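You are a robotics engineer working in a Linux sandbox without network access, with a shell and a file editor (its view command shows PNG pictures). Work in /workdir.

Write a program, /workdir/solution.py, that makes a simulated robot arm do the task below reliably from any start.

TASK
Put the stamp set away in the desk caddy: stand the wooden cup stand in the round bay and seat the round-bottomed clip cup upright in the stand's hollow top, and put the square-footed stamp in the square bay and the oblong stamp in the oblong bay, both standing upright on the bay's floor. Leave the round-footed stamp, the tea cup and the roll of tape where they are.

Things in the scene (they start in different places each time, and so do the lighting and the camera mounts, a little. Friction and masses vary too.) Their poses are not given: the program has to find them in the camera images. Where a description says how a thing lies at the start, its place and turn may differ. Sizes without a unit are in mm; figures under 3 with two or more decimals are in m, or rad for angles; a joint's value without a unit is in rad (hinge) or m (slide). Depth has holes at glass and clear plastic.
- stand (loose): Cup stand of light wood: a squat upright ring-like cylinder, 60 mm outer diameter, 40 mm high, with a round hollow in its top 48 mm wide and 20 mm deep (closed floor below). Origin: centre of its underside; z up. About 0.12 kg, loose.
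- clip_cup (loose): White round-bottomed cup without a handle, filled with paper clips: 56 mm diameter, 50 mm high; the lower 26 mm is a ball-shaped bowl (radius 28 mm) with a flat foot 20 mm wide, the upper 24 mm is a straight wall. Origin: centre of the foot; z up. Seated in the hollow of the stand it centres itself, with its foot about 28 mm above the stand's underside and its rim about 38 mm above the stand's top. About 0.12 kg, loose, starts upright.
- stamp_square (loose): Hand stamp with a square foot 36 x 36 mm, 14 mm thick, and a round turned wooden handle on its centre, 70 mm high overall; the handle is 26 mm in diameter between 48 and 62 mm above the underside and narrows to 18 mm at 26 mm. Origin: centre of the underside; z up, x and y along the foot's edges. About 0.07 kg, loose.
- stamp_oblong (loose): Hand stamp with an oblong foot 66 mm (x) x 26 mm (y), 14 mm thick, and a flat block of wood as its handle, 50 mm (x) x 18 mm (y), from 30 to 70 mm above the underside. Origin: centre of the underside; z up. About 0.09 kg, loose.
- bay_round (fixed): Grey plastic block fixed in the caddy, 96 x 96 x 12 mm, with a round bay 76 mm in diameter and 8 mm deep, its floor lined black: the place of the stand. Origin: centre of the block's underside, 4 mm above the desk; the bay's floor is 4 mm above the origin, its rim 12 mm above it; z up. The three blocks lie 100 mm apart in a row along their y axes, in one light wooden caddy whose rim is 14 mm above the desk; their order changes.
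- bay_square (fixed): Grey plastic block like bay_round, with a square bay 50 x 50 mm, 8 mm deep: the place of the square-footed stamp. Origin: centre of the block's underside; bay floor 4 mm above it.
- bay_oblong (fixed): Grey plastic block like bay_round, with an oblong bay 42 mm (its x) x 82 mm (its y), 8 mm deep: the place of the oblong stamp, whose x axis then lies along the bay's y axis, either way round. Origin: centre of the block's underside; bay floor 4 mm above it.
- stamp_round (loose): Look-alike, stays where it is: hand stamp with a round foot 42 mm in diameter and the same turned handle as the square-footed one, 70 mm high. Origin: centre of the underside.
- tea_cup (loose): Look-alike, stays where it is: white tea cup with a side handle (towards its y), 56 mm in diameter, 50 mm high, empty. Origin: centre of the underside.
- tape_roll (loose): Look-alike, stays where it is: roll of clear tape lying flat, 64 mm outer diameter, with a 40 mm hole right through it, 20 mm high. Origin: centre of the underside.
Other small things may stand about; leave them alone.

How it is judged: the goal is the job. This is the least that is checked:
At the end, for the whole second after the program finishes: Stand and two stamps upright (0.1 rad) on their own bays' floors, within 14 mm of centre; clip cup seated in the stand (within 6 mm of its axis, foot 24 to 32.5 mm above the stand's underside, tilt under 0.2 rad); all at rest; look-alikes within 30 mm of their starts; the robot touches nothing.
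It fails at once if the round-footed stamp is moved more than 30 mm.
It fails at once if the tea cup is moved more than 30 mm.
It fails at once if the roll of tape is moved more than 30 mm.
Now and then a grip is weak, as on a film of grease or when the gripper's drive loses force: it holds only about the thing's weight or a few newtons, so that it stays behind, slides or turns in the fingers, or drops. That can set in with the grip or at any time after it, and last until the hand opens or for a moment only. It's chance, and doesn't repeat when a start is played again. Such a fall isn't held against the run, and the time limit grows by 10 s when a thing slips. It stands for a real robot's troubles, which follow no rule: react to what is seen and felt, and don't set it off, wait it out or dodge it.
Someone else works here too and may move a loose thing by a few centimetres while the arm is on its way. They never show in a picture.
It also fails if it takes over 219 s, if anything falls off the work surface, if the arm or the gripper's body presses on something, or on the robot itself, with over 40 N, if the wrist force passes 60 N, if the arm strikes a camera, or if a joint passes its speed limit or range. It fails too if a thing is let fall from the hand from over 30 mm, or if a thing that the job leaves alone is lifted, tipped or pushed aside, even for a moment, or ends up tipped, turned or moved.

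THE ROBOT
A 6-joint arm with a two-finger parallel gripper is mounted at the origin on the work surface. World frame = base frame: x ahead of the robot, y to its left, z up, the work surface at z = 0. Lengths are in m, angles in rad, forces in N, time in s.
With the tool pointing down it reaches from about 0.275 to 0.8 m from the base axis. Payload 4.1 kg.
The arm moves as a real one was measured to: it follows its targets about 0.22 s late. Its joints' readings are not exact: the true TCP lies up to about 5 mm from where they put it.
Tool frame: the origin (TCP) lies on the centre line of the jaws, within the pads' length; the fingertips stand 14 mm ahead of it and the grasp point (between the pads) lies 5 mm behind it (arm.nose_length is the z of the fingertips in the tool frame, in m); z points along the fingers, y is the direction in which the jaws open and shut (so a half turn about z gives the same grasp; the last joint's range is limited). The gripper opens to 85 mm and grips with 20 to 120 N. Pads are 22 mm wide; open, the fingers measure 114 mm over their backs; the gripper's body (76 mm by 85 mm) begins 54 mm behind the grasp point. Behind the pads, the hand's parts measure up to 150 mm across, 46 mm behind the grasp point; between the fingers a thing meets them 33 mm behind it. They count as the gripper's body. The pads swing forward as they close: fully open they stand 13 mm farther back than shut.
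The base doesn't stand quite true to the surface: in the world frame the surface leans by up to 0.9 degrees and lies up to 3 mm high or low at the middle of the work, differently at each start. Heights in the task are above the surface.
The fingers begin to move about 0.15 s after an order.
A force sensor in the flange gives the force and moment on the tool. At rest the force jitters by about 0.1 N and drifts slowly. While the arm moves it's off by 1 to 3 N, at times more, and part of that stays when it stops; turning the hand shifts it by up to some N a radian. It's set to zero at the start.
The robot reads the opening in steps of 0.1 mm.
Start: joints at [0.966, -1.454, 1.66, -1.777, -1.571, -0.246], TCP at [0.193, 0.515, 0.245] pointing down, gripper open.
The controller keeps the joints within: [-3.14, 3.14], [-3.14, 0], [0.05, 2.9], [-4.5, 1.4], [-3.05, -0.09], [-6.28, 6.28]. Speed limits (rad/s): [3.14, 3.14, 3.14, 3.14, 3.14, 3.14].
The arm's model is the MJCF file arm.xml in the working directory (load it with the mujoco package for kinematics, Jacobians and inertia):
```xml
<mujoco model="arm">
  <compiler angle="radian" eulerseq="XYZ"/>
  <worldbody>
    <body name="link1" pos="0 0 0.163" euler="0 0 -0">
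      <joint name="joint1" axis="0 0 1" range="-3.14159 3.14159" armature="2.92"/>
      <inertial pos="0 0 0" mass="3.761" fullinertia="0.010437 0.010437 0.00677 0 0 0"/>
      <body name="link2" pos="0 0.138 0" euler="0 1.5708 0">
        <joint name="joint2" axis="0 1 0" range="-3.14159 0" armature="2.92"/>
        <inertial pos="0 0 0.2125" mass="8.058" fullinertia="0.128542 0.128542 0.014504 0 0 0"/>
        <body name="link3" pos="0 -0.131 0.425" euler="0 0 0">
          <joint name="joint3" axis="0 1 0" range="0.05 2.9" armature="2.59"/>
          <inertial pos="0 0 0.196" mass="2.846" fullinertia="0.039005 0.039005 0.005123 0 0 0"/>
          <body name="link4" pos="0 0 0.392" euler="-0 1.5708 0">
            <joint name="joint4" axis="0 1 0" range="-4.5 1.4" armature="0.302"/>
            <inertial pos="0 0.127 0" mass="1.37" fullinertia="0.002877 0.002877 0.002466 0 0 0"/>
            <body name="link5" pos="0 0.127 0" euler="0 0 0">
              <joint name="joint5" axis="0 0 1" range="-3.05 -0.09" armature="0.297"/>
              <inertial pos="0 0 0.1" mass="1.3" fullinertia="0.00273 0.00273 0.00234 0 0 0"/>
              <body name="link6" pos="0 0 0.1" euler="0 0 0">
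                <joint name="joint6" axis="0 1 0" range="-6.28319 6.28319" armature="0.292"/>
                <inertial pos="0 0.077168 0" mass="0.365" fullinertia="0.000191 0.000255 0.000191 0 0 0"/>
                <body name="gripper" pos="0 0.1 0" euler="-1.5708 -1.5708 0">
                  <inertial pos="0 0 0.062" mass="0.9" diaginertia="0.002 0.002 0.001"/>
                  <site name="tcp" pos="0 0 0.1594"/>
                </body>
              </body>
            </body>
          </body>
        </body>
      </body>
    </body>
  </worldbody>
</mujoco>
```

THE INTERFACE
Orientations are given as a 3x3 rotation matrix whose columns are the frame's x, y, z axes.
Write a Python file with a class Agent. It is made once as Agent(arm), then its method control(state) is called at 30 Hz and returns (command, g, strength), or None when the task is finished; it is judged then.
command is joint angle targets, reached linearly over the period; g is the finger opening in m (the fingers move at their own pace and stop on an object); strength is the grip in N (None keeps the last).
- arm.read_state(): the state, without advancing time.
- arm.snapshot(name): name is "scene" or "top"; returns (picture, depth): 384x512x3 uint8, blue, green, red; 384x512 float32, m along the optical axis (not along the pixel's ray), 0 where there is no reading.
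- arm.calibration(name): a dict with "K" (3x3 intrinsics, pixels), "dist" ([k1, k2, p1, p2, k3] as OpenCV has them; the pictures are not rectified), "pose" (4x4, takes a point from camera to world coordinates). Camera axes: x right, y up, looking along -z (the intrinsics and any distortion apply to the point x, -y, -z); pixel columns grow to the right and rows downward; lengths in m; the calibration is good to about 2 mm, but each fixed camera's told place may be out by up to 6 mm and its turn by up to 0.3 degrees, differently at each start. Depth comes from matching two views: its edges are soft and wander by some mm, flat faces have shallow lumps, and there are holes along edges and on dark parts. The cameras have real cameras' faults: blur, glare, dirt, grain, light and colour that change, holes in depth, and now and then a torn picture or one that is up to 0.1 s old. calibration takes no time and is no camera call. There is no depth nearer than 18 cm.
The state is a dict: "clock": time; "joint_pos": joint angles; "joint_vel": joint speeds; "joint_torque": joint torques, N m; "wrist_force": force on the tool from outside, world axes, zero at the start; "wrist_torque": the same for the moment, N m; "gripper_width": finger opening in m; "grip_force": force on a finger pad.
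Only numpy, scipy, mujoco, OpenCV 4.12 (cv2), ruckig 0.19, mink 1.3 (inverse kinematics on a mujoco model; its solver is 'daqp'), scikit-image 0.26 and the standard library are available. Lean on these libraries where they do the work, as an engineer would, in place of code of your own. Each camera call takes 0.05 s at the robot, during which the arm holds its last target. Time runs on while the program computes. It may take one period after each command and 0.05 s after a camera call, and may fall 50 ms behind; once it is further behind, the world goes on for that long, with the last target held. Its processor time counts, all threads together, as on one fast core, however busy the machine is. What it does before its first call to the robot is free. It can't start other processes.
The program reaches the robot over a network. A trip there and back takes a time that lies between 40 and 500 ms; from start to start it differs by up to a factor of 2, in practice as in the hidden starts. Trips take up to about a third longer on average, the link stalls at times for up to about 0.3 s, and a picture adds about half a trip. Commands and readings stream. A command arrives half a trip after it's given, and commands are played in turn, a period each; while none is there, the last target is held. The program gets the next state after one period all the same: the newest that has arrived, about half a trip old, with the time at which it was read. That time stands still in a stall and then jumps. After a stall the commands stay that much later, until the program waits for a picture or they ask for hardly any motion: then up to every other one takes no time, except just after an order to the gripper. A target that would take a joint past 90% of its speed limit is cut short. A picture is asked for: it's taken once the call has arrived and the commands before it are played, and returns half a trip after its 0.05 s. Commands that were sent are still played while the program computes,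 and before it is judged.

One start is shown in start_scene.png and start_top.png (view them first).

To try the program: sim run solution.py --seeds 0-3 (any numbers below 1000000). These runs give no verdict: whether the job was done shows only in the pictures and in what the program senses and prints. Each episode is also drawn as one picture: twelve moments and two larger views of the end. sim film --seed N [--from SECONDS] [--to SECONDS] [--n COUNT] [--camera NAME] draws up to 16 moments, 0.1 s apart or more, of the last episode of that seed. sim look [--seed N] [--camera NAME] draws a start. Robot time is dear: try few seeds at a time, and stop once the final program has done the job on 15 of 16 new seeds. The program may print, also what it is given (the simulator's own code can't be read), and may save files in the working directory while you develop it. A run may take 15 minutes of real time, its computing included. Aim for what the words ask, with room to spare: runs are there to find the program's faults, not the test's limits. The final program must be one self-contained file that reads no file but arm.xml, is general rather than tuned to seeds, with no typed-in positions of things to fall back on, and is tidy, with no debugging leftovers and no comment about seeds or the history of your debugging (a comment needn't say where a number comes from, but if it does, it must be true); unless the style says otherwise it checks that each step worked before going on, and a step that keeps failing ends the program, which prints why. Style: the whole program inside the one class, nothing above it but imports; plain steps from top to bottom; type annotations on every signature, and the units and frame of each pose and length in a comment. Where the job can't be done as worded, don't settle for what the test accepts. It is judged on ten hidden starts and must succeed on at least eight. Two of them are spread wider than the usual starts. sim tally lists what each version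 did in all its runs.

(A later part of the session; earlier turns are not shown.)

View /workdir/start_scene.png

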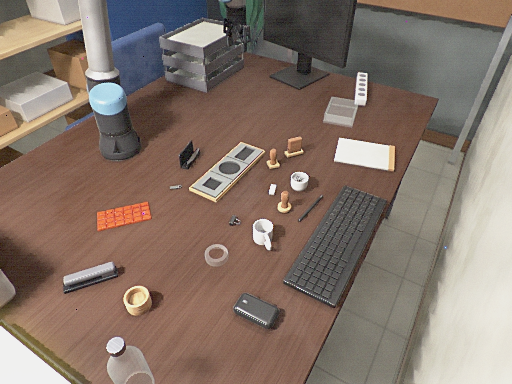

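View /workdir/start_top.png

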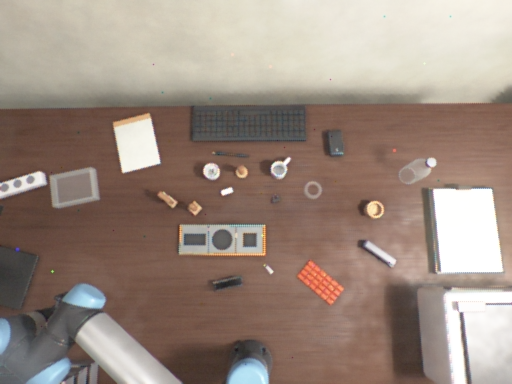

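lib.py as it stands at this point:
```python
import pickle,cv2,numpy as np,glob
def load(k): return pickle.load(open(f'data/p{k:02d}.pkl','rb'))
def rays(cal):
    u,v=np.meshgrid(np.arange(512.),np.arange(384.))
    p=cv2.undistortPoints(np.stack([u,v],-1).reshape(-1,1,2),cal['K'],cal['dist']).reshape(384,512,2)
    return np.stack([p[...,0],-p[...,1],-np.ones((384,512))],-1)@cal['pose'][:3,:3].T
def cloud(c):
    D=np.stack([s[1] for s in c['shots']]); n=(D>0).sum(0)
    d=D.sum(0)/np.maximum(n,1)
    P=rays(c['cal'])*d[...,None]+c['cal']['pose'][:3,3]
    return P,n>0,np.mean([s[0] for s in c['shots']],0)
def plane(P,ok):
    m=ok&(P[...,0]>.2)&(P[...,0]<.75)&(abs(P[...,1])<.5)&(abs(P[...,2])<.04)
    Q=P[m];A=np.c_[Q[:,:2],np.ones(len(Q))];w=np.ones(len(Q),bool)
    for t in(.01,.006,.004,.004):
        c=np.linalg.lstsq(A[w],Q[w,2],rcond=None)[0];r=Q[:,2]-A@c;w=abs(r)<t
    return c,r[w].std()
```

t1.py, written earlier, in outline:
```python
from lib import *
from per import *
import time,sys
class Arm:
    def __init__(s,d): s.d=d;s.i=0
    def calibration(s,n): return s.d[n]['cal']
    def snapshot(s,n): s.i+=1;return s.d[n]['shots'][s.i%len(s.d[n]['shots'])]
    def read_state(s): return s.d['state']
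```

```bash
cd /workdir; cat > solution.py <<'E'
import itertools
from collections.abc import Callable, Generator
from types import SimpleNamespace
from typing import Any

import cv2
import mink
import mujoco
import numpy as np
import ruckig
from scipy.ndimage import gaussian_filter1d, maximum_filter1d
from scipy.optimize import least_squares
from scipy.spatial.transform import Rotation
from skimage.feature import peak_local_max
from skimage.graph import route_through_array
from skimage.transform import SimilarityTransform


class Agent:
    """Puts the stand, the clip cup and two stamps away: look, move one thing, look again.

    Lengths are in m, angles in rad, forces in N and times in s, unless a comment says mm.
    A pose is a 4x4 matrix. Poses and points are in the desk frame, unless a comment names another:
    that is the world as the cameras see it, levelled so that the desk is z = 0.
    The hand frame is the tool frame moved to the grasp point.
    A shape is a list of layers, painted in turn; a layer is (convex point sets, whether it shows
    only through the layer before it).
    """

    PERIOD = 1 / 30  # s
    JOBS = ("stand", "cup", "square", "oblong")
    TRIES = 5  # per thing
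    GRIP = 30.0  # N
    OPEN = 0.085  # m between the pads
    BAY_FLOOR, BAY_RIM = 0.008, 0.016  # m above the desk
    SEAT = 0.028  # m from the stand's underside up to the foot of the seated cup
    BALL = 0.026  # m from the cup's foot up to the centre of its bowl
    CARRY = 0.025  # m from the desk up to a carried thing's underside
    HOVER = 0.15  # m from the desk up to the grasp point, above all small things
    AREA = np.array([[0.15, -0.70], [0.85, 0.70]])  # m, desk frame: corners of the searched area
    CELL = 0.0025  # m, cell of the plan views of that area
    # In m, in each thing's own frame: height of its top, of the grasp point and of the face that
    # the top camera sees on its axis; width in the jaws; reach of its outline from its axis.
    THINGS = {
        "stand": SimpleNamespace(top=0.040, grasp=0.031, face=0.020, width=0.060, reach=0.030),
        "cup": SimpleNamespace(top=0.050, grasp=0.037, face=0.044, width=0.056, reach=0.028),
        "square": SimpleNamespace(top=0.070, grasp=0.052, face=0.067, width=0.026, reach=0.026),
        "oblong": SimpleNamespace(top=0.070, grasp=0.052, face=0.067, width=0.018, reach=0.036),
    }

    def __init__(self, arm: Any) -> None:
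        self.arm = arm
        self.kinematics = mink.Configuration(mujoco.MjModel.from_xml_path("arm.xml"))
        self.ik_task = mink.FrameTask("tcp", "site", position_cost=1.0, orientation_cost=0.3)
        self.shapes = self.make_shapes()
        self.cameras = {name: self.make_camera(name) for name in ("top", "scene")}
        self.desk = np.eye(4)  # pose of the desk frame in the world frame
        self.opening = self.OPEN
        self.calibrated = False
        self.round_stamp = None  # pose of the look-alike stamp
        self.steps = self.run()

    def control(self, state: dict) -> tuple[np.ndarray, float, float] | None:
        self.state = state
        try:
            next(self.steps)
        except StopIteration:
            return None
        return self.joints.copy(), self.opening, self.GRIP

    def say(self, text: str) -> None:
        print(f"{self.state['clock']:5.1f} s  {text}")

    # ---------------------------------------------------------------- the job

    def run(self) -> Generator:
        """Survey the desk and put the next thing away, until a survey shows all in place."""
        self.home = np.array(self.state["joint_pos"])  # rad; the arm hides nothing here
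        self.joints = self.home.copy()
        self.released = None  # (kind, hand pose) of a centred thing that was just set down
        tries = dict.fromkeys(self.JOBS, 0)
        if not any(self.set_up() for _ in range(3)):
            self.say("Giving up: the caddy and the things on the desk can't be made out.")
            return
        while True:
            poses = self.survey()
            left = [kind for kind in self.JOBS if not self.in_place(kind, poses)]
            if not left:
                self.say("Done: all four things are seen in their places.")
                return
            ready = [k for k in left if tries[k] < self.TRIES and (k != "cup" or "stand" not in left)]
            if not ready:
                self.say(f"Giving up on {', '.join(left)} after {self.TRIES} tries.")
                return
            kind = ready[0]
            tries[kind] += 1
            trouble = yield from self.put_away(kind, poses)
            self.say(f"{kind}: {trouble or 'set down'}")
            yield from self.go_home()
            self.views = [self.look("top", 2), self.look("scene", 1)]

    def put_away(self, kind: str, poses: dict) -> Generator[None, None, str | None]:
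        """One try at moving a thing to its place. Returns what went wrong, or None."""
        if poses[kind] is None:
            return "not found"
        thing, start = self.THINGS[kind], poses[kind]
        obstacles = self.obstacles(kind, start)
        plan = self.plan_grips(kind, start, self.goal(kind, poses), obstacles)
        if plan is None:
            return "no room for the fingers"
        grips, place, goal = plan

        # Approach, and make sure that nothing was moved in the meantime.
        self.opening = self.approach_width(kind)
        yield from self.move(self.at_height(grips[0], self.HOVER), 0.5)
        above = self.backed_off(grips[0], thing.top - thing.grasp + 0.035)
        yield from self.move(above, 0.2)
        yield from self.wait(0.3)
        if self.has_moved(kind, start, self.look("scene", 1)):
            return "something was moved"

        # Grip. Round things are gripped twice, crosswise, which centres them in the hand.
        for number, grip in enumerate(grips):
            if number:
                yield from self.open_to(self.approach_width(kind))
                yield from self.move(self.at_height(self.hand(), self.HOVER - 0.03), 0.2)
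                yield from self.move(self.at_height(grip, self.HOVER - 0.03), 0.2)
            if not (yield from self.reach_down(kind, grip, careful=not (self.calibrated or number))):
                return "the fingers met something"
            if not (yield from self.close_on(thing.width)):
                return f"bad grip ({self.state['gripper_width'] * 1000:.0f} mm, {self.state['grip_force']:.0f} N)"
        in_hand = np.linalg.inv(grips[-1]) @ start  # the thing's pose in the hand frame
        if not self.calibrated:
            seen = self.find_held(kind, self.hand() @ in_hand, [0, 1])
            self.shift_desk((self.hand() @ in_hand - seen)[:2, 3])

        # Lift, and see that the thing came along.
        route = self.plan_route(kind, (self.hand() @ in_hand)[:3, 3], goal[:3, 3], obstacles)
        lifted = self.at_height(self.hand() @ in_hand, route[0, 2])
        yield from self.move(lifted @ np.linalg.inv(in_hand), 0.08)
        yield from self.wait(0.4)
        sag = lifted[2, 3] - self.find_held(kind, lifted, [2])[2, 3]
        self.say(f"DBG sag {sag*1000:.1f}")
        if sag > 0.006 or not self.holding():
            yield from self.set_down(lifted[2, 3] - start[2, 3] - sag)
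            return "slipped while being lifted"

        # Carry it low to its place and look at it there.
        grasp_route = route + (place - goal)[:3, 3]
        if not (yield from self.follow(grasp_route, place, 0.15, lambda: not self.holding())):
            return "dropped on the way"
        yield from self.wait(0.45)
        expected = self.hand() @ in_hand
        seen = self.find_held(kind, expected, [0, 1, 5] if kind in ("square", "oblong") else [0, 1])
        self.say(f"DBG at bay {((seen-expected)[:3,3]*1000).round(1)} {np.degrees(self.yaw(np.linalg.inv(expected)@seen)):.1f}")
        if not self.holding():
            return "dropped on the way"

        # Lower it by feel and let go.
        gap = self.hand()[2, 3] - place[2, 3]
        early = yield from self.set_down(gap, free=max(0.0, gap - 0.011))
        self.say(f"DBG early {early*1000:.1f}")
        if kind == "stand" and len(grips) > 1 and early < 0.004:
            self.released = (self.hand() @ in_hand)[:2, 3]
        return None

    def goal(self, kind: str, poses: dict) -> np.ndarray:
        """The pose in which a thing belongs."""
        if kind == "cup":
            return self.pose([*poses["stand"][:2, 3], self.BAY_FLOOR + self.SEAT])
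        turn = np.pi / 2 if kind == "oblong" else 0.0
        return self.caddy @ self.pose([0, 0.1 * (self.order.index(kind) - 1), self.BAY_FLOOR], turn)

    def in_place(self, kind: str, poses: dict) -> bool:
        if poses[kind] is None or (kind == "cup" and poses["stand"] is None):
            return False
        error = np.linalg.inv(self.goal(kind, poses)) @ poses[kind]
        self.say(f"DBG {kind} err {(error[:3,3]*1000).round(1)} tilt {self.tilt(error):.3f} yaw {np.degrees(self.yaw(error)):.1f}")
        if kind == "cup":
            return np.linalg.norm(error[:3, 3]) < 0.008 and self.tilt(error) < 0.13
        return np.linalg.norm(error[:3, 3]) < 0.007 and self.tilt(error) < 0.12

    # ---------------------------------------------------------------- planning

    def approach_width(self, kind: str) -> float:
        return min(self.OPEN, self.THINGS[kind].width + 0.035)

    def obstacles(self, kind: str, pose: np.ndarray) -> np.ndarray:
        """Top points (N x 3) of all that stands on the desk, but for the thing at the pose."""
        top, scene = self.views
        height = cv2.blur(self.heights(top), (3, 3))
        own = self.outline(top.camera, self.apply(pose, self.points(self.shapes[kind])), 3)
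        points = self.cloud(top)[(height > 0.005) & (height < 0.22) & (top.depth > 0) & ~own]
        points[:, 2] += np.clip(0.4 * points[:, 2] - 0.004, 0, 0.010)  # depth flattens thin rims
        # Clear things give no depth: they are where both cameras have a hole.
        holes = [cv2.morphologyEx(np.uint8(v.depth == 0), cv2.MORPH_OPEN, np.ones((2, 2))) for v in self.views]
        rays = top.camera.rays[holes[0] > 0] @ top.camera.pose[:3, :3].T
        eye = top.camera.pose[:3, 3]
        found = [points]
        for z in np.arange(0.02, 0.22, 0.02):
            clear = eye + rays * (z - eye[2]) / rays[:, 2:]
            found.append(clear[self.sample(holes[1], self.project(scene.camera, clear)) > 0])
        points = np.vstack(found)
        return points[np.all((points[:, :2] > self.AREA[0]) & (points[:, :2] < self.AREA[1] - 0.01), axis=1)]

    def hand_boxes(self, opening: float) -> np.ndarray:
        """Boxes (N x [low, high] x xyz, hand frame) round the fingers, their links and the body."""
        half = opening / 2
        tips = self.arm.nose_length + 0.005 - 0.013 * (opening / self.OPEN) ** 2.5
        links = 0.063 + 0.012 * opening / self.OPEN
        boxes = np.array([
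            [[-0.013, half, -0.025], [0.013, half + 0.015, tips]],
            [[-0.019, half, -0.040], [0.019, half + 0.026, tips - 0.036]],
            [[-0.019, 0.0, -0.090], [0.019, links, -0.040]],
            [[-0.038, 0.0, -0.250], [0.038, 0.043, -0.054]],
        ])
        return np.concatenate([boxes, np.sort(boxes * [1, -1, 1], axis=1)])

    def crowding(self, hand: np.ndarray, opening: float, obstacles: np.ndarray) -> float:
        """0 for a hand with plenty of room, growing as obstacles come near; infinite in collision."""
        near = obstacles[np.linalg.norm(obstacles[:, :2] - hand[:2, 3], axis=1) < 0.16]
        local = self.apply(np.linalg.inv(hand), near)[:, None]
        boxes = self.hand_boxes(opening)
        outside = np.maximum(np.maximum(boxes[:, 0] - local, local - boxes[:, 1]), 0)
        gaps = np.linalg.norm(outside, axis=2).min(axis=1)
        if np.count_nonzero(gaps < 0.001) > 3:
            return np.inf
        return float(np.sum(np.maximum(0, 1 - gaps / 0.015) ** 3))

    def plan_grips(self, kind: str, start: np.ndarray, goal: np.ndarray, obstacles: np.ndarray) -> tuple | None:
        """The roomiest (hand poses to grip at, hand pose to let go at, pose of the thing then)."""
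        thing = self.THINGS[kind]
        step = {"oblong": np.pi}.get(kind, np.pi / 12)
        symmetry = {"oblong": np.pi, "square": np.pi / 2}.get(kind, np.pi / 12)
        down = np.diag([1.0, -1.0, -1.0, 1.0])
        holds = [self.pose([0, 0, thing.grasp], yaw) @ down for yaw in np.arange(0, 2 * np.pi - 0.01, step)]
        sight = start[:3, 3] - self.cameras["scene"].pose[:3, 3]
        sight = sight[:2] / np.linalg.norm(sight[:2])
        tall = obstacles[obstacles[:, 2] > self.BAY_RIM + 0.009]
        picks = [self.crowding(start @ hold, self.approach_width(kind), obstacles) for hold in holds]
        places = {}
        options = []
        for number, hold in enumerate(holds):
            grips, cost = [start @ hold], picks[number]
            if self.turn(self.hand(), grips[0]) > 0.55 * np.pi:
                continue
            if kind in ("stand", "cup"):
                crosswise = [(picks[(number + k) % len(holds)] + 4 * abs(abs(k) - 6)
                              + 0.1 * self.turn(self.hand(), start @ holds[(number + k) % len(holds)]), k)
                             for k in (-7, -6, -5, -4, 4, 5, 6, 7)]
                extra, k = min(crosswise)
                if extra < 25:
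                    grips.insert(0, start @ holds[(number + k) % len(holds)])
                cost += min(extra, 25)
            for yaw in np.arange(0, 2 * np.pi - 0.01, symmetry):
                end = goal @ self.pose([0, 0, 0], yaw)
                place = end @ hold
                turn = self.turn(grips[-1], place)
                if turn > 0.55 * np.pi:
                    continue
                key = place.round(3).tobytes()
                if key not in places:
                    places[key] = self.crowding(place, thing.width + 0.016, tall)
                hidden = (grips[-1][:2, 1] @ sight) ** 2 + (place[:2, 1] @ sight) ** 2
                options.append((cost + places[key] + 0.5 * turn + hidden, grips, place, end))
        cost, *plan = min(options, key=lambda option: option[0])
        self.say(f"DBG plan {kind} cost {cost:.1f} grips {len(plan[0])}")
        return tuple(plan) if np.isfinite(cost) else None

    def plan_route(self, kind: str, start: np.ndarray, goal: np.ndarray, obstacles: np.ndarray) -> np.ndarray:
        """Points (N x 3) for the thing's origin from above start to above goal: low, and round things."""
        thing, cell = self.THINGS[kind], 2 * self.CELL
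        height = np.zeros(np.ceil((self.AREA[1] - self.AREA[0]) / cell).astype(int), np.float32)
        np.maximum.at(height, tuple(np.round((obstacles[:, :2] - self.AREA[0]) / cell).astype(int).T), obstacles[:, 2])

        def highest_within(radius: float) -> np.ndarray:
            size = 2 * round(radius / cell) + 1
            return cv2.dilate(height, cv2.getStructuringElement(cv2.MORPH_ELLIPSE, (size, size)))

        under = highest_within(thing.reach + 0.012)
        fingers = highest_within(thing.width / 2 + 0.030) - (thing.grasp - 0.019)
        links = highest_within(0.085) - (thing.grasp + 0.030)
        lift = np.maximum(self.CARRY, np.max([under, fingers, links], axis=0) + 0.007)
        cost = cv2.blur(1 + 150 * (lift - self.CARRY) + 1.5 * (under > 0), (3, 3))
        ends = [np.round((point[:2] - self.AREA[0]) / cell).astype(int) for point in (start, goal)]
        cells = np.array(route_through_array(cost, *ends)[0])
        line = np.vstack([start[:2], self.AREA[0] + cells * cell, goal[:2]])
        line = np.pad(line, ((12, 12), (0, 0)), "reflect", reflect_type="odd")
        line = gaussian_filter1d(line, 3, axis=0)[12:-12]
        z = lift[tuple(np.round((line - self.AREA[0]) / cell).astype(int).T)]
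        z[0], z[-1] = max(z[0], start[2] + 0.018), max(z[-1], goal[2] + 0.018)
        z = gaussian_filter1d(maximum_filter1d(z, 7), 2)
        self.say(f"DBG route len {len(z)*5} z {z[0]:.3f} {z.max():.3f} {z[-1]:.3f}")
        return np.column_stack([line, z])

    # ---------------------------------------------------------------- the hand

    def reach_down(self, kind: str, grip: np.ndarray, careful: bool) -> Generator[None, None, bool]:
        """Bring the open fingers round a thing; creep past its top edge if careful. False if blocked."""
        thing = self.THINGS[kind]
        edge = thing.top - thing.grasp + self.hand_boxes(self.opening)[0, 1, 2]  # m, tips level with the top
        stages = [(edge + 0.007, 0.15), (edge - 0.007, 0.006 if careful else 0.03), (0.0, 0.03)]
        rest = self.state["wrist_force"].copy()
        for back, speed in stages[:None if careful else 1] + ([] if careful else stages[2:]):
            if not (yield from self.move(self.backed_off(grip, back), speed, lambda: self.pushed(rest) > 9)):
                yield from self.move(self.backed_off(self.felt_hand(), 0.02), 0.15)
                return False
        return True

    def close_on(self, width: float) -> Generator[None, None, bool]:
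        """Close the fingers until they stop. True if they hold something of that width, firmly."""
        before, widths = self.state["gripper_width"], {}
        self.opening = 0.0
        for _ in range(round(3.5 / self.PERIOD)):
            yield
            now = self.state["gripper_width"]
            widths[self.state["clock"]] = now
            recent = [w for clock, w in widths.items() if clock > self.state["clock"] - 0.3]
            if now < before - 0.004 and len(recent) > 3 and np.ptp(recent) < 0.0004:
                break
        self.held_width = self.state["gripper_width"]
        self.say(f"DBG grip {self.held_width*1000:.1f} {self.state['grip_force']:.1f} F {self.state['wrist_force'].round(1)}")
        return abs(self.held_width - width) < 0.005 and self.state["grip_force"] > 0.4 * self.GRIP

    def holding(self) -> bool:
        return self.state["gripper_width"] > self.held_width - 0.006

    def open_to(self, opening: float) -> Generator:
        self.opening = opening
        for _ in range(round(2.5 / self.PERIOD)):
            yield
            if self.state["gripper_width"] > opening - 0.004:
                return

    def pushed(self, rest: np.ndarray) -> float:
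        """How far (N) the wrist force has risen, upwards, above the force at rest."""
        return float(self.state["wrist_force"][2] - rest[2])

    def set_down(self, gap: float, free: float = 0.0) -> Generator[None, None, float]:
        """Lower the held thing until it is felt to stand, and let go.

        gap is the expected way down, of which the first part, free, is known to be clear.
        Returns how much earlier than expected (m) it stood.
        """
        floor = self.hand()[2, 3] - gap
        yield from self.move(self.at_height(self.hand(), floor + gap - free), 0.04)
        yield from self.settle()
        rest = self.state["wrist_force"].copy()

        def touched() -> bool:
            return self.pushed(rest) > 3.5

        if (yield from self.move(self.at_height(self.hand(), floor - 0.005), 0.004, touched)):
            yield from self.settle(touched)
        contact = self.felt_hand()[2, 3]
        self.say(f"DBG touch {(self.state['wrist_force']-rest).round(1)}")
        yield from self.move(self.at_height(self.hand(), contact), 0.05)
        yield from self.wait(0.2)
        yield from self.open_to(min(self.OPEN, self.held_width + 0.016))
        return contact - floor

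    # ---------------------------------------------------------------- the arm

    def hand_at(self, joints: np.ndarray) -> np.ndarray:
        self.kinematics.update(joints)
        tool = self.kinematics.get_transform_frame_to_world("tcp", "site").as_matrix()  # world frame
        return np.linalg.inv(self.desk) @ self.backed_off(tool, 0.005)

    def hand(self) -> np.ndarray:
        """The hand's pose as last commanded."""
        return self.hand_at(self.joints)

    def felt_hand(self) -> np.ndarray:
        """The hand's pose as last measured."""
        return self.hand_at(self.state["joint_pos"])

    def shift_desk(self, shift: np.ndarray) -> None:
        """Take in that a thing seen at xy is at xy + shift for the arm."""
        self.desk = self.desk @ self.pose([*shift, 0])
        self.calibrated = True
        self.say(f"DBG shift {(shift*1000).round(1)}")

    def solve_joints(self, hand: np.ndarray) -> np.ndarray:
        """Joint angles for a hand pose near the last commanded one."""
        self.kinematics.update(self.joints)
        self.ik_task.set_target(mink.SE3.from_matrix(self.desk @ self.backed_off(hand, -0.005)))
        for _ in range(3):
            step = mink.solve_ik(self.kinematics, [self.ik_task], 1.0, "daqp", damping=1e-6)
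            self.kinematics.integrate_inplace(step, 1.0)
        return self.kinematics.q.copy()

    def progress(self, seconds: float) -> list[float]:
        """A jerk-limited run from 0 to 1, one value per period, that takes seconds at top speed."""
        request, trajectory = ruckig.InputParameter(1), ruckig.Trajectory(1)
        request.target_position = [max(seconds, 1e-3)]
        request.max_velocity, request.max_acceleration, request.max_jerk = [1.0], [3.0], [20.0]
        ruckig.Ruckig(1).calculate(request, trajectory)
        times = np.linspace(0, trajectory.duration, int(trajectory.duration / self.PERIOD) + 2)[1:]
        return [trajectory.at_time(t)[0][0] / request.target_position[0] for t in times]

    def follow(self, route: np.ndarray, facing: np.ndarray, speed: float,
               stop: Callable[[], bool] | None = None) -> Generator[None, None, bool]:
        """Take the hand along a route (N x 3) while it turns as the pose facing. False if stopped."""
        hand = self.hand()
        route = np.vstack([hand[:3, 3], route])
        along = np.append(0, np.cumsum(np.linalg.norm(np.diff(route, axis=0), axis=1)))
        first = hand[:3, :3].copy()
        turn = Rotation.from_matrix(facing[:3, :3] @ first.T).as_rotvec()
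        for share in self.progress(max(along[-1] / speed, np.linalg.norm(turn) / 1.3)):
            hand[:3, 3] = [np.interp(share * along[-1], along, axis) for axis in route.T]
            hand[:3, :3] = Rotation.from_rotvec(share * turn).as_matrix() @ first
            self.joints = self.solve_joints(hand)
            yield
            if stop and stop():
                return False
        return True

    def move(self, hand: np.ndarray, speed: float,
             stop: Callable[[], bool] | None = None) -> Generator[None, None, bool]:
        """Take the hand to a pose in a straight line at speed (m/s). False if stopped."""
        return (yield from self.follow(hand[None, :3, 3], hand, speed, stop))

    def wait(self, seconds: float) -> Generator:
        for _ in range(round(seconds / self.PERIOD)):
            yield

    def settle(self, stop: Callable[[], bool] | None = None) -> Generator:
        """Wait until the readings show the arm at its target, or until stopped."""
        for _ in range(round(1.5 / self.PERIOD)):
            if np.linalg.norm((self.felt_hand() - self.hand())[:3, 3]) < 0.0004 or (stop and stop()):
                return
            yield

    def go_home(self) -> Generator:
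        """Let go, rise and leave the cameras' view."""
        if np.allclose(self.joints, self.home):
            return
        if self.opening == 0:
            yield from self.open_to(min(self.OPEN, self.held_width + 0.016))
        yield from self.move(self.at_height(self.hand(), self.HOVER + 0.02), 0.2)
        first = self.joints
        for share in self.progress(np.abs(self.home - first).max() / 1.3):
            self.joints = first + share * (self.home - first)
            yield

    # ---------------------------------------------------------------- finding things

    def set_up(self) -> bool:
        """Level the cameras, find the caddy, and make the two cameras agree. False if that fails."""
        self.views = [self.look("top", 3), self.look("scene", 2)]
        slope = np.mean([self.level(view) for view in self.views], axis=0)
        self.desk = self.desk @ self.leaning(slope[0], slope[1], 0.0)
        self.caddy = self.candidates("caddy")[0]
        blocks = self.rectangle(90, 290, 16)
        self.order = min(itertools.permutations(("stand", "square", "oblong")), key=lambda order: self.misfit(
            self.views, self.caddy_shape(order), self.caddy, self.apply(self.caddy, blocks), 0))
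        shape = self.caddy_shape(self.order)
        bays = np.array([[0, -0.1, 0], [0, 0.1, 0]])
        seen = [self.apply(self.fit([view], shape, self.caddy, [0, 1, 5], blocks, 0, 3), bays) for view in self.views]
        self.align_cameras(*seen)

        poses = {kind: self.find(kind) for kind in self.JOBS}
        if any(pose is None for pose in poses.values()):
            return False
        seen = [np.vstack([self.apply(self.fit([view], shape, self.caddy, [0, 1, 5], blocks, 0, 3), bays)]
                          + [self.fit([view], self.shapes[kind], pose, [0, 1])[:3, 3] for kind, pose in poses.items()])
                for view in self.views]
        self.align_cameras(*seen)
        self.caddy = self.fit(self.views, shape, self.caddy, [0, 1, 5], blocks, 0, 3)
        return self.misfit(self.views, shape, self.caddy, self.apply(self.caddy, blocks), 0) < -0.8

    def level(self, view: SimpleNamespace) -> np.ndarray:
        """Correct a camera's pose so that it sees the desk at z = 0. Returns the slope it saw."""
        points = self.cloud(view)[view.depth > 0]
        points = points[np.all(np.abs(points - [0.47, 0, 0]) < [0.28, 0.55, 0.04], axis=1)]
        terms = np.column_stack([points[:, :2] - [0.5, 0], np.ones(len(points))])
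        on_desk = np.ones(len(points), bool)
        for band in (0.010, 0.006, 0.004, 0.004, 0.004):
            plane = np.linalg.lstsq(terms[on_desk], points[on_desk, 2], rcond=None)[0]
            on_desk = np.abs(points[:, 2] - terms @ plane) < band
        view.camera.pose = np.linalg.inv(self.leaning(*plane)) @ view.camera.pose
        return plane[:2]

    def align_cameras(self, by_top: np.ndarray, by_scene: np.ndarray) -> None:
        """Move the cameras to meet half way, given the same points (N x 3) as each sees them."""
        middle = (by_top + by_scene)[:, :2] / 2
        for view, seen in zip(self.views, (by_top, by_scene)):
            change = SimilarityTransform()
            change.estimate(seen[:, :2], middle)
            turn = change.rotation if len(seen) > 2 else 0.0
            shift = middle.mean(axis=0) - self.apply(self.pose([0, 0, 0], turn), seen).mean(axis=0)[:2]
            view.camera.pose = self.pose([*shift, 0], turn) @ view.camera.pose
        self.say(f"DBG align {((by_top-by_scene)[:,:2]*1000).round(1).tolist()}")

    def survey(self) -> dict:
        """The pose of each thing in the latest views, or None where it isn't found."""
        poses = {kind: self.find(kind) for kind in ("square", "oblong")}
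        poses["cup"], poses["stand"] = self.find_seated_cup() or (self.find("cup"), self.find("stand"))
        if self.released is not None and poses["stand"] is not None:
            shift = self.released - poses["stand"][:2, 3]
            if np.linalg.norm(shift) < 0.007:
                self.shift_desk(shift)
        self.released = None
        return poses

    def find(self, kind: str) -> np.ndarray | None:
        """The pose of a thing that stands on the desk or in the caddy."""
        if kind == "square":
            return self.find_square_stamp()
        found = []
        for guess in self.candidates(kind):
            pose = self.fit(self.views, self.shapes[kind], guess, [0, 1, 5] if kind == "oblong" else [0, 1])
            if self.plausible(kind, pose):
                found.append(pose)
        if not found:
            return None
        return self.refine(kind, min(found, key=lambda pose: self.misfit(self.views, self.shapes[kind], pose)))

    def find_square_stamp(self) -> np.ndarray | None:
        """Of the stamps with a turned handle, the one whose foot looks square."""
        square, stamps = self.shapes["square"], []
        for guess in self.candidates("square"):
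            as_round = self.fit(self.views, self.shapes["round"], guess, [0, 1])
            if not self.plausible("square", as_round):
                continue
            foot = self.apply(as_round, np.vstack([self.circle(25, 0), self.circle(25, 16)]))
            turned = [as_round @ self.pose([0, 0, 0], yaw) for yaw in np.arange(6) * np.pi / 12]
            pose = min(turned, key=lambda pose: self.misfit(self.views, square, pose, foot))
            pose = self.fit(self.views, square, pose, [0, 1, 5])
            roundness = (self.misfit(self.views, square, pose, foot)
                         - self.misfit(self.views, self.shapes["round"], as_round, foot))
            stamps.append((roundness, pose))
        stamps.sort(key=lambda stamp: stamp[0])
        self.say(f"DBG roundness {[round(s[0],2) for s in stamps]}")
        if self.round_stamp is None:
            if len(stamps) < 2 or stamps[1][0] - stamps[0][0] < 0.15:
                return None
            self.round_stamp = stamps[1][1]
        others = [stamp for stamp in stamps if np.linalg.norm((stamp[1] - self.round_stamp)[:2, 3]) > 0.015]
        if others and (others[0][0] < -0.1 or len(others) < len(stamps)):
            return self.refine("square", others[0][1])
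        return None

    def find_seated_cup(self) -> tuple[np.ndarray, np.ndarray] | None:
        """The poses of the cup and the stand, if the cup sits on the stand in the round bay."""
        bay = self.goal("stand", {})
        cup = bay @ self.pose([0, 0, self.SEAT])
        if abs(self.face_error("cup", cup)) > 0.015:
            return None
        ball = np.array([0, 0, self.BALL])

        def stand_under(cup: np.ndarray) -> np.ndarray:
            return self.pose([*self.apply(cup, ball)[:2], self.BAY_FLOOR])

        def scenery(cup: np.ndarray) -> list:
            return self.placed(self.shapes["bay"], bay) + self.placed(self.shapes["stand"][:2], stand_under(cup))

        both = np.vstack([self.circle(30, -28), self.circle(28, 50)])
        for free in ([0, 1], [0, 1, 3, 4]):
            cup = self.fit(self.views, self.shapes["seated cup"], cup, free, both, scenery=scenery)
        return cup, stand_under(cup)

    def refine(self, kind: str, pose: np.ndarray) -> np.ndarray:
        """Fit a thing on the caddy again with its height and lean free: it may sit on an edge."""
        if not self.on_caddy(pose, self.THINGS[kind].reach):
            return pose
        spin = [5] if kind in ("square", "oblong") else []
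        return self.fit(self.views, self.shapes[kind], pose, [0, 1, 2, 3, 4] + spin,
                        scenery=lambda _: self.placed(self.caddy_shape(self.order), self.caddy))

    def on_caddy(self, pose: np.ndarray, margin: float) -> bool:
        local = self.apply(np.linalg.inv(self.caddy), pose[:3, 3])
        return bool(np.all(np.abs(local[:2]) < np.array([0.054, 0.154]) + margin))

    def face_error(self, kind: str, pose: np.ndarray) -> float:
        """Measured less expected height of the face on a thing's axis."""
        top = self.views[0]
        face = self.apply(pose, np.array([[0, 0, self.THINGS[kind].face]]))
        return float(self.sample(cv2.blur(self.heights(top), (3, 3)), self.project(top.camera, face))[0] - face[0, 2])

    def plausible(self, kind: str, pose: np.ndarray) -> bool:
        """Whether depth and colour both bear out such a thing at the pose."""
        error, misfit = self.face_error(kind, pose), self.misfit(self.views, self.shapes[kind], pose)
        self.say(f"DBG   plaus {kind} {pose[:3,3].round(3)} {error*1000:.0f} {misfit:.2f}") if self.verbose else None
        return abs(error) < (0.009 if kind in ("stand", "cup") else 0.02) and misfit < -0.7
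    verbose = False

    def candidates(self, kind: str) -> list[np.ndarray]:
        """Rough poses at which the top camera's height map looks like a thing, the best first."""
        top, half = self.views[0], 68 if kind == "caddy" else 17
        x, y = np.meshgrid(*[np.arange(low, high, self.CELL) for low, high in self.AREA.T], indexing="ij")
        cells = np.stack([x, y, np.full_like(x, 0.012 if kind == "caddy" else self.THINGS[kind].top - 0.008)], -1)
        plan = cv2.remap(self.heights(top), np.float32(self.project(top.camera, cells)), None, cv2.INTER_LINEAR)
        if kind != "caddy":
            inside = np.all(np.abs(self.apply(np.linalg.inv(self.caddy), cells)[..., :2]) < [0.054, 0.154], axis=-1)
            plan -= np.float32(self.BAY_FLOOR * inside)
        plan = np.pad(np.minimum(plan * 1000, 26 if kind == "caddy" else 100), half)  # mm
        u, v = np.mgrid[-half:half + 1, -half:half + 1] * self.CELL * 1000  # mm
        yaws = np.arange(0, np.pi, {"oblong": np.pi / 12, "caddy": np.pi / 36}.get(kind, np.pi))
        errors = []
        for yaw in yaws:
            x, y = np.abs(u * np.cos(yaw) + v * np.sin(yaw)), np.abs(v * np.cos(yaw) - u * np.sin(yaw))
            r = np.hypot(x, y)
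            height, mask = {
                "stand": (np.where(r < 24, 20, 36) * (r < 30), r < 41),
                "cup": (45 * (r < 28), r < 39),
                "square": (np.maximum(70 * (r < 12.5), 14 * (r < 21)), r < 30),
                "oblong": (np.maximum(70 * ((x < 25) & (y < 9)), 14 * ((x < 33) & (y < 13))), (x < 39) & (y < 24)),
                "caddy": (13 * ((x < 54) & (y < 154)), (x < 66) & (y < 166)),
            }[kind]
            height = cv2.GaussianBlur(np.float32(height), None, 1.6)
            errors.append(cv2.matchTemplate(plan, height, cv2.TM_SQDIFF, mask=np.float32(mask)) / np.sum(height**2))
        best, turn = np.min(errors, axis=0), np.argmin(errors, axis=0)
        peaks = peak_local_max(-best, min_distance=12, num_peaks=3, threshold_abs=-0.45)
        poses = [self.pose([*cells[i, j, :2], 0], yaws[turn[i, j]]) for i, j in peaks]
        return [self.at_height(p, self.BAY_FLOOR) if kind != "caddy" and self.on_caddy(p, 0) else p for p in poses]

    def has_moved(self, kind: str, pose: np.ndarray, view: SimpleNamespace) -> bool:
        """Whether a new scene view shows the thing, or anything near it, elsewhere than the survey did."""
        before, shape = self.views[1], self.shapes[kind]
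        self.blank_hand(view)
        then, now = (self.fit([v], shape, pose, [0, 1]) for v in (before, view))
        points = self.cloud(view)
        near = np.linalg.norm(points[..., :2] - pose[:2, 3], axis=-1) < 0.15
        arm = cv2.dilate(np.uint8((points[..., 2] > 0.085) | view.blank), np.ones((9, 9))) > 0
        new = (view.depth > 0) & (before.depth - view.depth > 0.02) & near & ~arm
        count = np.count_nonzero(cv2.erode(np.uint8(new), np.ones((2, 2))))
        self.say(f"DBG moved {((now-then)[:2,3]*1000).round(1)} new {count} misfit {self.misfit([before], shape, then):.2f} {self.misfit([view], shape, now):.2f}")
        return np.linalg.norm((now - then)[:2, 3]) > 0.004 or count > 15

    def find_held(self, kind: str, expected: np.ndarray, free: list[int]) -> np.ndarray:
        """The pose of the thing in the hand, from a new scene view."""
        view = self.look("scene", 1)
        self.blank_hand(view)
        shape = self.shapes[kind]
        scenery = self.placed(self.caddy_shape(self.order), self.caddy) if self.on_caddy(expected, 0.06) else []
        if free == [2]:
            heights = expected[2, 3] - np.arange(0, 0.031, 0.005)
            region = np.vstack([self.apply(self.at_height(expected, z), self.points(shape)) for z in heights])
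            expected = min((self.at_height(expected, z) for z in heights),
                           key=lambda pose: self.misfit([view], shape, pose, region))
        return self.fit([view], shape, expected, free, rounds=3, scenery=lambda _: scenery)

    # ---------------------------------------------------------------- fitting shapes to pictures

    def fit(self, views: list, shape: list, pose: np.ndarray, free: list[int], region: np.ndarray | None = None,
            margin: int = 3, rounds: int = 2, scenery: Callable[[np.ndarray], list] | None = None) -> np.ndarray:
        """The pose near the given one at which a shape best explains the views' colours.

        free picks what may change: 0-2 shifts along, 3-5 turns about the desk's x, y and z.
        region (points in the shape's frame) and margin (pixels) pick the pixels that count.
        scenery gives layers (desk frame) that lie behind the shape at a pose.
        """
        region = self.points(shape) if region is None else region
        pivot = np.array([0, 0, self.BALL])

        def changed(values: np.ndarray) -> np.ndarray:
            change = np.zeros(6)
            change[free] = values  # mm; a turn counts by the way it makes at 30 mm
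            new = np.eye(4)
            new[:3, :3] = Rotation.from_rotvec(change[3:] / 30).as_matrix() @ pose[:3, :3]
            new[:3, 3] = self.apply(pose, pivot) + change[:3] / 1000 - new[:3, :3] @ pivot
            return new

        def errors(values: np.ndarray) -> list[np.ndarray]:
            new = changed(values)
            layers = (scenery(new) if scenery else []) + self.placed(shape, new)
            return [self.unexplained(patch, layers, blur) for patch in patches]

        def residuals(values: np.ndarray) -> np.ndarray:
            return np.concatenate([(e * np.sqrt(p.weight)[:, None]).ravel() for e, p in zip(errors(values), patches)])

        def jacobian(values: np.ndarray) -> np.ndarray:
            here = residuals(values)
            return np.column_stack([(residuals(values + step) - here) / 0.2 for step in 0.2 * np.eye(len(free))])

        for blur in [1.4] * (rounds - 1) + [0.8]:  # pixels
            patches = [self.patch(view, self.apply(pose, region), margin) for view in views]
            for patch, error in zip(patches, errors(np.zeros(len(free)))):
                squares = np.sum(error**2, axis=1)
                typical = squares.sum() / max(len(squares), 1) + 1
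                patch.weight = 100 / (typical + (squares / 4 if blur < 1 else 0 * squares))
            pose = changed(least_squares(residuals, np.zeros(len(free)), jacobian, x_scale=4.0, max_nfev=8, ftol=1e-3).x)
        return pose

    def misfit(self, views: list, shape: list, pose: np.ndarray, region: np.ndarray | None = None,
               margin: int = 3) -> float:
        """Mean log of the share of colour variation round region (desk frame) that a shape leaves unexplained."""
        region = self.apply(pose, self.points(shape)) if region is None else region
        shares = []
        for view in views:
            patch = self.patch(view, region, margin)
            left, plain = (np.sum(self.unexplained(patch, layers, 0.8) ** 2) + 1 for layers in (self.placed(shape, pose), []))
            shares.append(left / plain)
        return float(np.mean(np.log(shares)))

    def patch(self, view: SimpleNamespace, region: np.ndarray, margin: int) -> SimpleNamespace:
        """The pixels that show the region (points) and its margin, less those that something hides."""
        camera = view.camera
        nearest = np.min((region - camera.pose[:3, 3]) @ camera.pose[:3, 2])
        hidden = cv2.dilate(np.uint8((view.depth > 0) & (view.depth < nearest - 0.02)), np.ones((3, 3))) > 0
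        rows, columns = np.nonzero(self.outline(camera, region, margin) & ~hidden & ~view.blank)
        pixels = np.column_stack([columns, rows]).astype(np.float32)
        centre = self.project(camera, region.mean(axis=0))
        ramps = np.column_stack([np.ones(len(pixels)), (pixels - centre) / 10])
        return SimpleNamespace(camera=camera, pixels=pixels, colour=view.colour[rows, columns], ramps=ramps,
                               weight=np.ones(len(pixels)))

    def unexplained(self, patch: SimpleNamespace, layers: list, blur: float) -> np.ndarray:
        """What is left of a patch's colours once each layer has the smooth colour that suits it best."""
        masks = [np.ones(len(patch.pixels), np.float32)]
        for parts, inside in layers:
            cover = sum(self.cover(patch, part, blur) for part in parts) * (masks[-1] if inside else 1)
            masks = [mask * (1 - cover) for mask in masks] + [cover]
        terms = np.hstack([mask[:, None] * patch.ramps for mask in masks])
        weighted = terms.T * patch.weight
        ridge = np.diag(np.tile([1e-4, 0.05, 0.05], len(masks))) * np.max(patch.weight, initial=1e-3)
        return patch.colour - terms @ np.linalg.solve(weighted @ terms + ridge, weighted @ patch.colour)

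    def cover(self, patch: SimpleNamespace, points: np.ndarray, blur: float) -> np.ndarray:
        """The share of each of a patch's pixels that the convex hull of the points covers."""
        corners = cv2.convexHull(np.float32(self.project(patch.camera, points)))[:, 0]
        edges = np.roll(corners, -1, axis=0) - corners
        normals = edges[:, ::-1] * np.float32([1, -1]) / np.maximum(np.hypot(*edges.T), 1e-6)[:, None]
        outside = (normals @ patch.pixels.T - np.sum(normals * corners, axis=1)[:, None]).max(axis=0)
        return 0.5 - 0.5 * np.tanh(outside / blur)

    def make_shapes(self) -> dict:
        """The things' shapes in their own frames; the figures are in mm."""
        circle, rectangle = self.circle, self.rectangle

        def layer(*outlines: np.ndarray, inside: bool = False) -> tuple:
            return [np.vstack(outlines)], inside

        def foot(outline: Callable[[float], np.ndarray]) -> list:
            return [layer(outline(0), outline(14)), layer(outline(3), outline(14)), layer(outline(14))]

        turned = [layer(circle(10, 14), circle(9, 26), circle(13, 48), circle(13, 62), circle(8, 70)),
                  layer(circle(12, 64), circle(8, 70))]
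        flat = [layer(rectangle(44, 14, 14), rectangle(50, 18, 30), rectangle(50, 18, 70)), layer(rectangle(50, 18, 70))]
        bowl = [circle(np.sqrt(28**2 - (26 - z) ** 2), z) for z in (0, 6, 12, 19, 26)]
        mouth = [layer(circle(28, 50)), layer(circle(25, 50)), layer(circle(25, 43), inside=True), layer(circle(14, 44))]
        return {
            "square": foot(lambda z: rectangle(36, 36, z)) + turned,
            "round": foot(lambda z: circle(21, z)) + turned,
            "oblong": foot(lambda z: rectangle(66, 26, z)) + flat,
            "stand": [layer(circle(30, 0), circle(30, 40)), layer(circle(30, 40)), layer(circle(24, 40)),
                      layer(circle(24, 20), inside=True)],
            "cup": [layer(*bowl, circle(28, 50))] + mouth,
            "seated cup": [layer(*bowl[2:], circle(28, 50))] + mouth,
            "bay": [layer(rectangle(96, 96, 8)), layer(circle(38, 8))],
        }

    def caddy_shape(self, order: tuple) -> list:
        """The blocks, the bays' mouths and their floors; the origin is on the desk under the middle block."""
        def bays(z: float) -> list[np.ndarray]:
            outlines = {"stand": self.circle(38, z), "square": self.rectangle(50, 50, z), "oblong": self.rectangle(42, 82, z)}
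            return [outlines[kind] + [0, 0.1 * (slot - 1), 0] for slot, kind in enumerate(order)]

        blocks = [self.rectangle(96, 96, 16) + [0, y, 0] for y in (-0.1, 0, 0.1)]
        return [(blocks, False), (bays(16), False), (bays(8), True)]

    # ---------------------------------------------------------------- cameras

    def make_camera(self, name: str) -> SimpleNamespace:
        """A pinhole camera with OpenCV's axes, and the maps that rectify its pictures."""
        told = self.arm.calibration(name)
        columns, rows = np.meshgrid(np.arange(512.0), np.arange(384.0))
        rays = np.stack([columns, rows, np.ones_like(rows)], -1) @ np.linalg.inv(told["K"]).T  # camera frame
        maps = cv2.initUndistortRectifyMap(told["K"], told["dist"], None, told["K"], (512, 384), cv2.CV_32FC1)
        return SimpleNamespace(K=told["K"], rays=rays, maps=maps, pose=told["pose"] @ np.diag([1.0, -1.0, -1.0, 1.0]))

    def look(self, name: str, count: int) -> SimpleNamespace:
        """A view: the rectified mean of count pictures."""
        camera = self.cameras[name]
        colours, depths = zip(*(self.arm.snapshot(name) for _ in range(count)))
        self.state = self.arm.read_state()
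        depth = np.sum(depths, axis=0) / np.maximum(np.count_nonzero(depths, axis=0), 1)
        return SimpleNamespace(camera=camera, blank=np.zeros(depth.shape, bool),
                               colour=cv2.remap(np.mean(colours, axis=0, dtype=np.float32), *camera.maps, cv2.INTER_CUBIC),
                               depth=cv2.remap(np.float32(depth), *camera.maps, cv2.INTER_NEAREST))

    def blank_hand(self, view: SimpleNamespace) -> None:
        """Mark the pixels of a view that may show the hand."""
        for box in self.hand_boxes(self.state["gripper_width"]):
            corners = np.array(list(itertools.product(*box.T)))
            view.blank |= self.outline(view.camera, self.apply(self.hand(), corners), 1)

    def cloud(self, view: SimpleNamespace) -> np.ndarray:
        """The point that each pixel shows."""
        return self.apply(view.camera.pose, view.camera.rays * view.depth[..., None])

    def heights(self, view: SimpleNamespace) -> np.ndarray:
        """The height that each pixel shows, with small holes filled."""
        if not hasattr(view, "heights") or view.heights_pose is not view.camera.pose:
            valid = np.float32(view.depth > 0)
            height = np.float32(self.cloud(view)[..., 2]) * valid
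            filled = cv2.blur(height, (3, 3)) / np.maximum(cv2.blur(valid, (3, 3)), 1e-3)
            view.heights, view.heights_pose = np.where(valid > 0, height, filled), view.camera.pose
        return view.heights

    def outline(self, camera: SimpleNamespace, points: np.ndarray, margin: int) -> np.ndarray:
        """Mask of the pixels within margin (pixels) of the convex hull of the points."""
        hull = cv2.convexHull(np.int32(np.round(self.project(camera, points))))
        mask = cv2.fillConvexPoly(np.zeros(camera.rays.shape[:2], np.uint8), hull, 1)
        return (cv2.polylines(mask, [hull], True, 1, 2 * margin) if margin else mask) > 0

    @staticmethod
    def project(camera: SimpleNamespace, points: np.ndarray) -> np.ndarray:
        """Pixel (column, row) of each point."""
        image = (points - camera.pose[:3, 3]) @ camera.pose[:3, :3] @ camera.K.T
        return image[..., :2] / image[..., 2:]

    @staticmethod
    def sample(image: np.ndarray, pixels: np.ndarray) -> np.ndarray:
        """The image's values at pixels (column, row); 0 outside it."""
        columns, rows = np.clip(np.round(pixels).astype(int) + 1, 0, np.add(image.shape[::-1], 1)).T
        return np.pad(image, 1)[rows, columns]

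    # ---------------------------------------------------------------- geometry

    @staticmethod
    def circle(radius: float, z: float) -> np.ndarray:
        """Points (m) of a level circle given in mm."""
        angles = np.linspace(0, 2 * np.pi, 20, endpoint=False)
        return np.column_stack([radius * np.cos(angles), radius * np.sin(angles), np.full(20, z)]) / 1000

    @staticmethod
    def rectangle(x: float, y: float, z: float) -> np.ndarray:
        """Corners (m) of a level rectangle given in mm."""
        return np.array([[i * x / 2, j * y / 2, z] for i in (-1, 1) for j in (-1, 1)]) / 1000

    @staticmethod
    def points(shape: list) -> np.ndarray:
        return np.vstack([part for parts, _ in shape for part in parts])

    def placed(self, shape: list, pose: np.ndarray) -> list:
        return [([self.apply(pose, part) for part in parts], inside) for parts, inside in shape]

    @staticmethod
    def apply(pose: np.ndarray, points: np.ndarray) -> np.ndarray:
        return points @ pose[:3, :3].T + pose[:3, 3]

    @staticmethod
    def pose(position: list[float], yaw: float = 0.0) -> np.ndarray:
        pose = np.eye(4)
        pose[:2, :2] = [[np.cos(yaw), -np.sin(yaw)], [np.sin(yaw), np.cos(yaw)]]
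        pose[:3, 3] = position
        return pose

    def leaning(self, slope_x: float, slope_y: float, height: float) -> np.ndarray:
        """The pose that lays z = 0 on a plane with these slopes and this height in the middle of the work."""
        lean = self.pose([0.5, 0, height])
        lean[:3, :3] = Rotation.from_rotvec([slope_y, -slope_x, 0]).as_matrix()
        return lean @ self.pose([-0.5, 0, 0])

    def at_height(self, pose: np.ndarray, z: float) -> np.ndarray:
        return self.pose([0, 0, z - pose[2, 3]]) @ pose

    def backed_off(self, hand: np.ndarray, distance: float) -> np.ndarray:
        """A hand pose drawn back along its fingers."""
        return hand @ self.pose([0, 0, -distance])

    @staticmethod
    def yaw(pose: np.ndarray) -> float:
        return float(np.arctan2(pose[1, 0], pose[0, 0]))

    @staticmethod
    def tilt(pose: np.ndarray) -> float:
        return float(np.arccos(np.clip(pose[2, 2], -1, 1)))

    @staticmethod
    def turn(first: np.ndarray, second: np.ndarray) -> float:
        """The angle between two poses' orientations."""
        return float(np.arccos(np.clip((np.sum(first[:3, :3] * second[:3, :3]) - 1) / 2, -1, 1)))
E
cat > t2.py <<'E'
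from lib import *
from solution import Agent
from t1 import Arm
import time,sys
cv2.setNumThreads(1)
for k in map(int,sys.argv[1:]):
    d=load(k);a=Agent(Arm(d));a.state=d['state'];a.joints=d['state']['joint_pos'];a.released=None
    print('=====',k);t=time.time();print(a.set_up(),time.time()-t);a.verbose=True;t=time.time();P=a.survey();print(time.time()-t)
    for kind in a.JOBS:
        t=time.time();o=a.obstacles(kind,P[kind]);g=a.goal(kind,P);a.plan_grips(kind,P[kind],g,o);a.plan_route(kind,P[kind][:3,3],g[:3,3],o)
    print(time.time()-t)
E
export OMP_NUM_THREADS=1 OPENBLAS_NUM_THREADS=1; python t2.py 0 1 2 3 4 5 6 7 8 9 10 11 | sed 's/  0.0 s  DBG//'
```

```text
===== 0
 align [[7.7, 0.0], [7.7, -0.0]]
 roundness [-0.9, 0.38]
 align [[0.2, 0.1], [0.1, 0.1], [0.7, -1.3], [1.4, -0.9], [-0.3, 0.9], [-0.4, 0.7]]
True 1.4785535335540771
   plaus square [ 0.458 -0.31   0.   ] -6 -1.15
   plaus square [0.69  0.013 0.   ] -7 -1.48
   plaus square [ 0.405 -0.453  0.   ] -32 -0.88
 roundness [-0.9, 0.39]
   plaus oblong [0.62 0.14 0.  ] -1 -1.88
   plaus oblong [0.673 0.016 0.   ] -17 -0.61
   plaus oblong [ 0.408 -0.389  0.   ] -32 -1.20
   plaus cup [ 0.556 -0.173  0.   ] -4 -2.01
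   plaus cup [ 0.822 -0.338  0.   ] -12 -0.75
   plaus cup [0.528 0.351 0.   ] -24 -1.72
   plaus stand [0.529 0.354 0.   ] -0 -1.69
   plaus stand [0.755 0.422 0.   ] -9 -0.32
   plaus stand [0.817 0.401 0.   ] -12 -0.34
0.6864588260650635
 plan stand cost 0.5 grips 2
 route len 445 z 0.025 0.032 0.032
 plan cup cost 0.1 grips 2
 route len 545 z 0.025 0.054 0.054
 plan square cost 0.2 grips 1
 route len 165 z 0.025 0.033 0.033
 plan oblong cost 1.7 grips 1
 route len 270 z 0.025 0.034 0.034
0.015969276428222656
===== 1
 align [[-9.1, 11.8], [-8.6, 11.8]]
 roundness [-0.69, 0.89]
 align [[-0.0, -0.0], [0.4, 0.0], [1.5, 0.0], [-1.0, 0.9], [-0.1, 1.2], [-0.5, -0.2]]
True 1.4507367610931396
   plaus square [0.66  0.078 0.   ] -8 -0.91
   plaus square [ 0.65  -0.112  0.   ] -2 -1.50
   plaus square [ 0.396 -0.406  0.   ] -29 -0.65
 roundness [-0.72, 0.89]
   plaus oblong [0.623 0.188 0.   ] -5 -1.87
   plaus oblong [ 0.65 -0.11  0.  ] -2 -0.50
   plaus oblong [ 0.387 -0.413  0.   ] -33 -1.00
   plaus cup [0.501 0.478 0.   ] -6 -2.04
   plaus cup [ 0.556 -0.154  0.   ] -21 -1.87
   plaus cup [0.621 0.191 0.   ] 25 -0.61
   plaus stand [ 0.559 -0.156  0.   ] 3 -2.66
   plaus stand [ 0.819 -0.336  0.   ] 8 -0.56
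   plaus stand [ 0.819 -0.19   0.   ] 0 -0.45
0.664984941482544
 plan stand cost 0.6 grips 2
 route len 235 z 0.025 0.032 0.032
 plan cup cost 0.1 grips 2
 route len 805 z 0.025 0.054 0.054
 plan square cost 0.5 grips 1
 route len 335 z 0.025 0.032 0.032
 plan oblong cost 1.4 grips 1
 route len 205 z 0.025 0.035 0.035
0.015971660614013672
===== 2
 align [[8.3, -5.2], [8.6, -5.3]]
 roundness [-0.3, 0.59]
 align [[-0.4, 0.0], [0.1, -0.0], [-1.6, -2.4], [-2.2, -1.6], [-2.2, 0.1], [-1.0, 2.2]]
True 1.4978868961334229
   plaus square [0.585 0.026 0.   ] 1 -1.05
   plaus square [ 0.715 -0.038  0.   ] -3 -1.39
   plaus square [ 0.4   -0.525  0.   ] -28 -0.81
 roundness [-0.36, 0.61]
   plaus oblong [ 0.605 -0.269 -0.   ] -1 -1.94
   plaus oblong [ 0.699 -0.031  0.   ] -25 -0.60
   plaus oblong [0.57  0.027 0.   ] -22 -0.66
   plaus cup [ 0.666 -0.174  0.   ] -6 -2.24
   plaus cup [0.585 0.145 0.   ] -22 -1.62
   plaus cup [ 0.608 -0.267  0.   ] 22 -0.69
   plaus stand [0.586 0.148 0.   ] 2 -2.00
   plaus stand [ 0.539 -0.39   0.   ] -12 -1.12
   plaus stand [0.263 0.055 0.   ] 6 -0.45
0.6860878467559814
 plan stand cost 0.3 grips 2
 route len 445 z 0.025 0.032 0.032
 plan cup cost 0.1 grips 2
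 route len 345 z 0.025 0.054 0.054
 plan square cost 0.5 grips 1
 route len 145 z 0.025 0.035 0.035
 plan oblong cost 1.5 grips 1
 route len 190 z 0.025 0.034 0.034
0.01554250717163086
===== 3
 align [[5.1, -5.4], [6.8, -5.3]]
 roundness [-0.48, 0.36]
False 1.2466273307800293
   plaus square [ 0.585 -0.296  0.   ] -11 -1.01
   plaus square [ 0.616 -0.141  0.   ] -4 -0.95
   plaus square [ 0.386 -0.414  0.   ] -30 -0.91
 roundness [-0.48, 0.36]
   plaus oblong [0.579 0.383 0.   ] 3 -0.84
   plaus oblong [ 0.603 -0.132 -0.   ] -25 -0.51
   plaus oblong [ 0.359 -0.47   0.   ] -31 -1.34
   plaus cup [ 0.685 -0.094  0.   ] -10 -1.75
   plaus cup [0.583 0.38  0.   ] 20 -0.40
   plaus cup [0.568 0.266 0.   ] -26 -1.52
   plaus stand [0.57  0.269 0.   ] -2 -1.81
   plaus stand [ 0.673 -0.199  0.   ] -15 -0.86
   plaus stand [ 0.684 -0.092  0.   ] 15 -1.25
0.7129931449890137
 plan stand cost 0.2 grips 2
 route len 220 z 0.025 0.033 0.033
/workdir/solution.py:489: FutureWarning: `estimate` is deprecated since version 0.26 and will be removed in version 2.2. Please use `SimilarityTransform.from_estimate` class constructor instead.
  change.estimate(seen[:, :2], middle)
Traceback (most recent call last):
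  File "/workdir/t2.py", line 10, in <module>
    t=time.time();o=a.obstacles(kind,P[kind]);g=a.goal(kind,P);a.plan_grips(kind,P[kind],g,o);a.plan_route(kind,P[kind][:3,3],g[:3,3],o)
                    ~~~~~~~~~~~^^^^^^^^^^^^^^
  File "/workdir/solution.py", line 192, in obstacles
    own = self.outline(top.camera, self.apply(pose, self.points(self.shapes[kind])), 3)
                                   ~~~~~~~~~~^^^^^^^^^^^^^^^^^^^^^^^^^^^^^^^^^^^^^^
  File "/workdir/solution.py", line 842, in apply
    return points @ pose[:3, :3].T + pose[:3, 3]
                    ~~~~^^^^^^^^
TypeError: 'NoneType' object is not subscriptable
```

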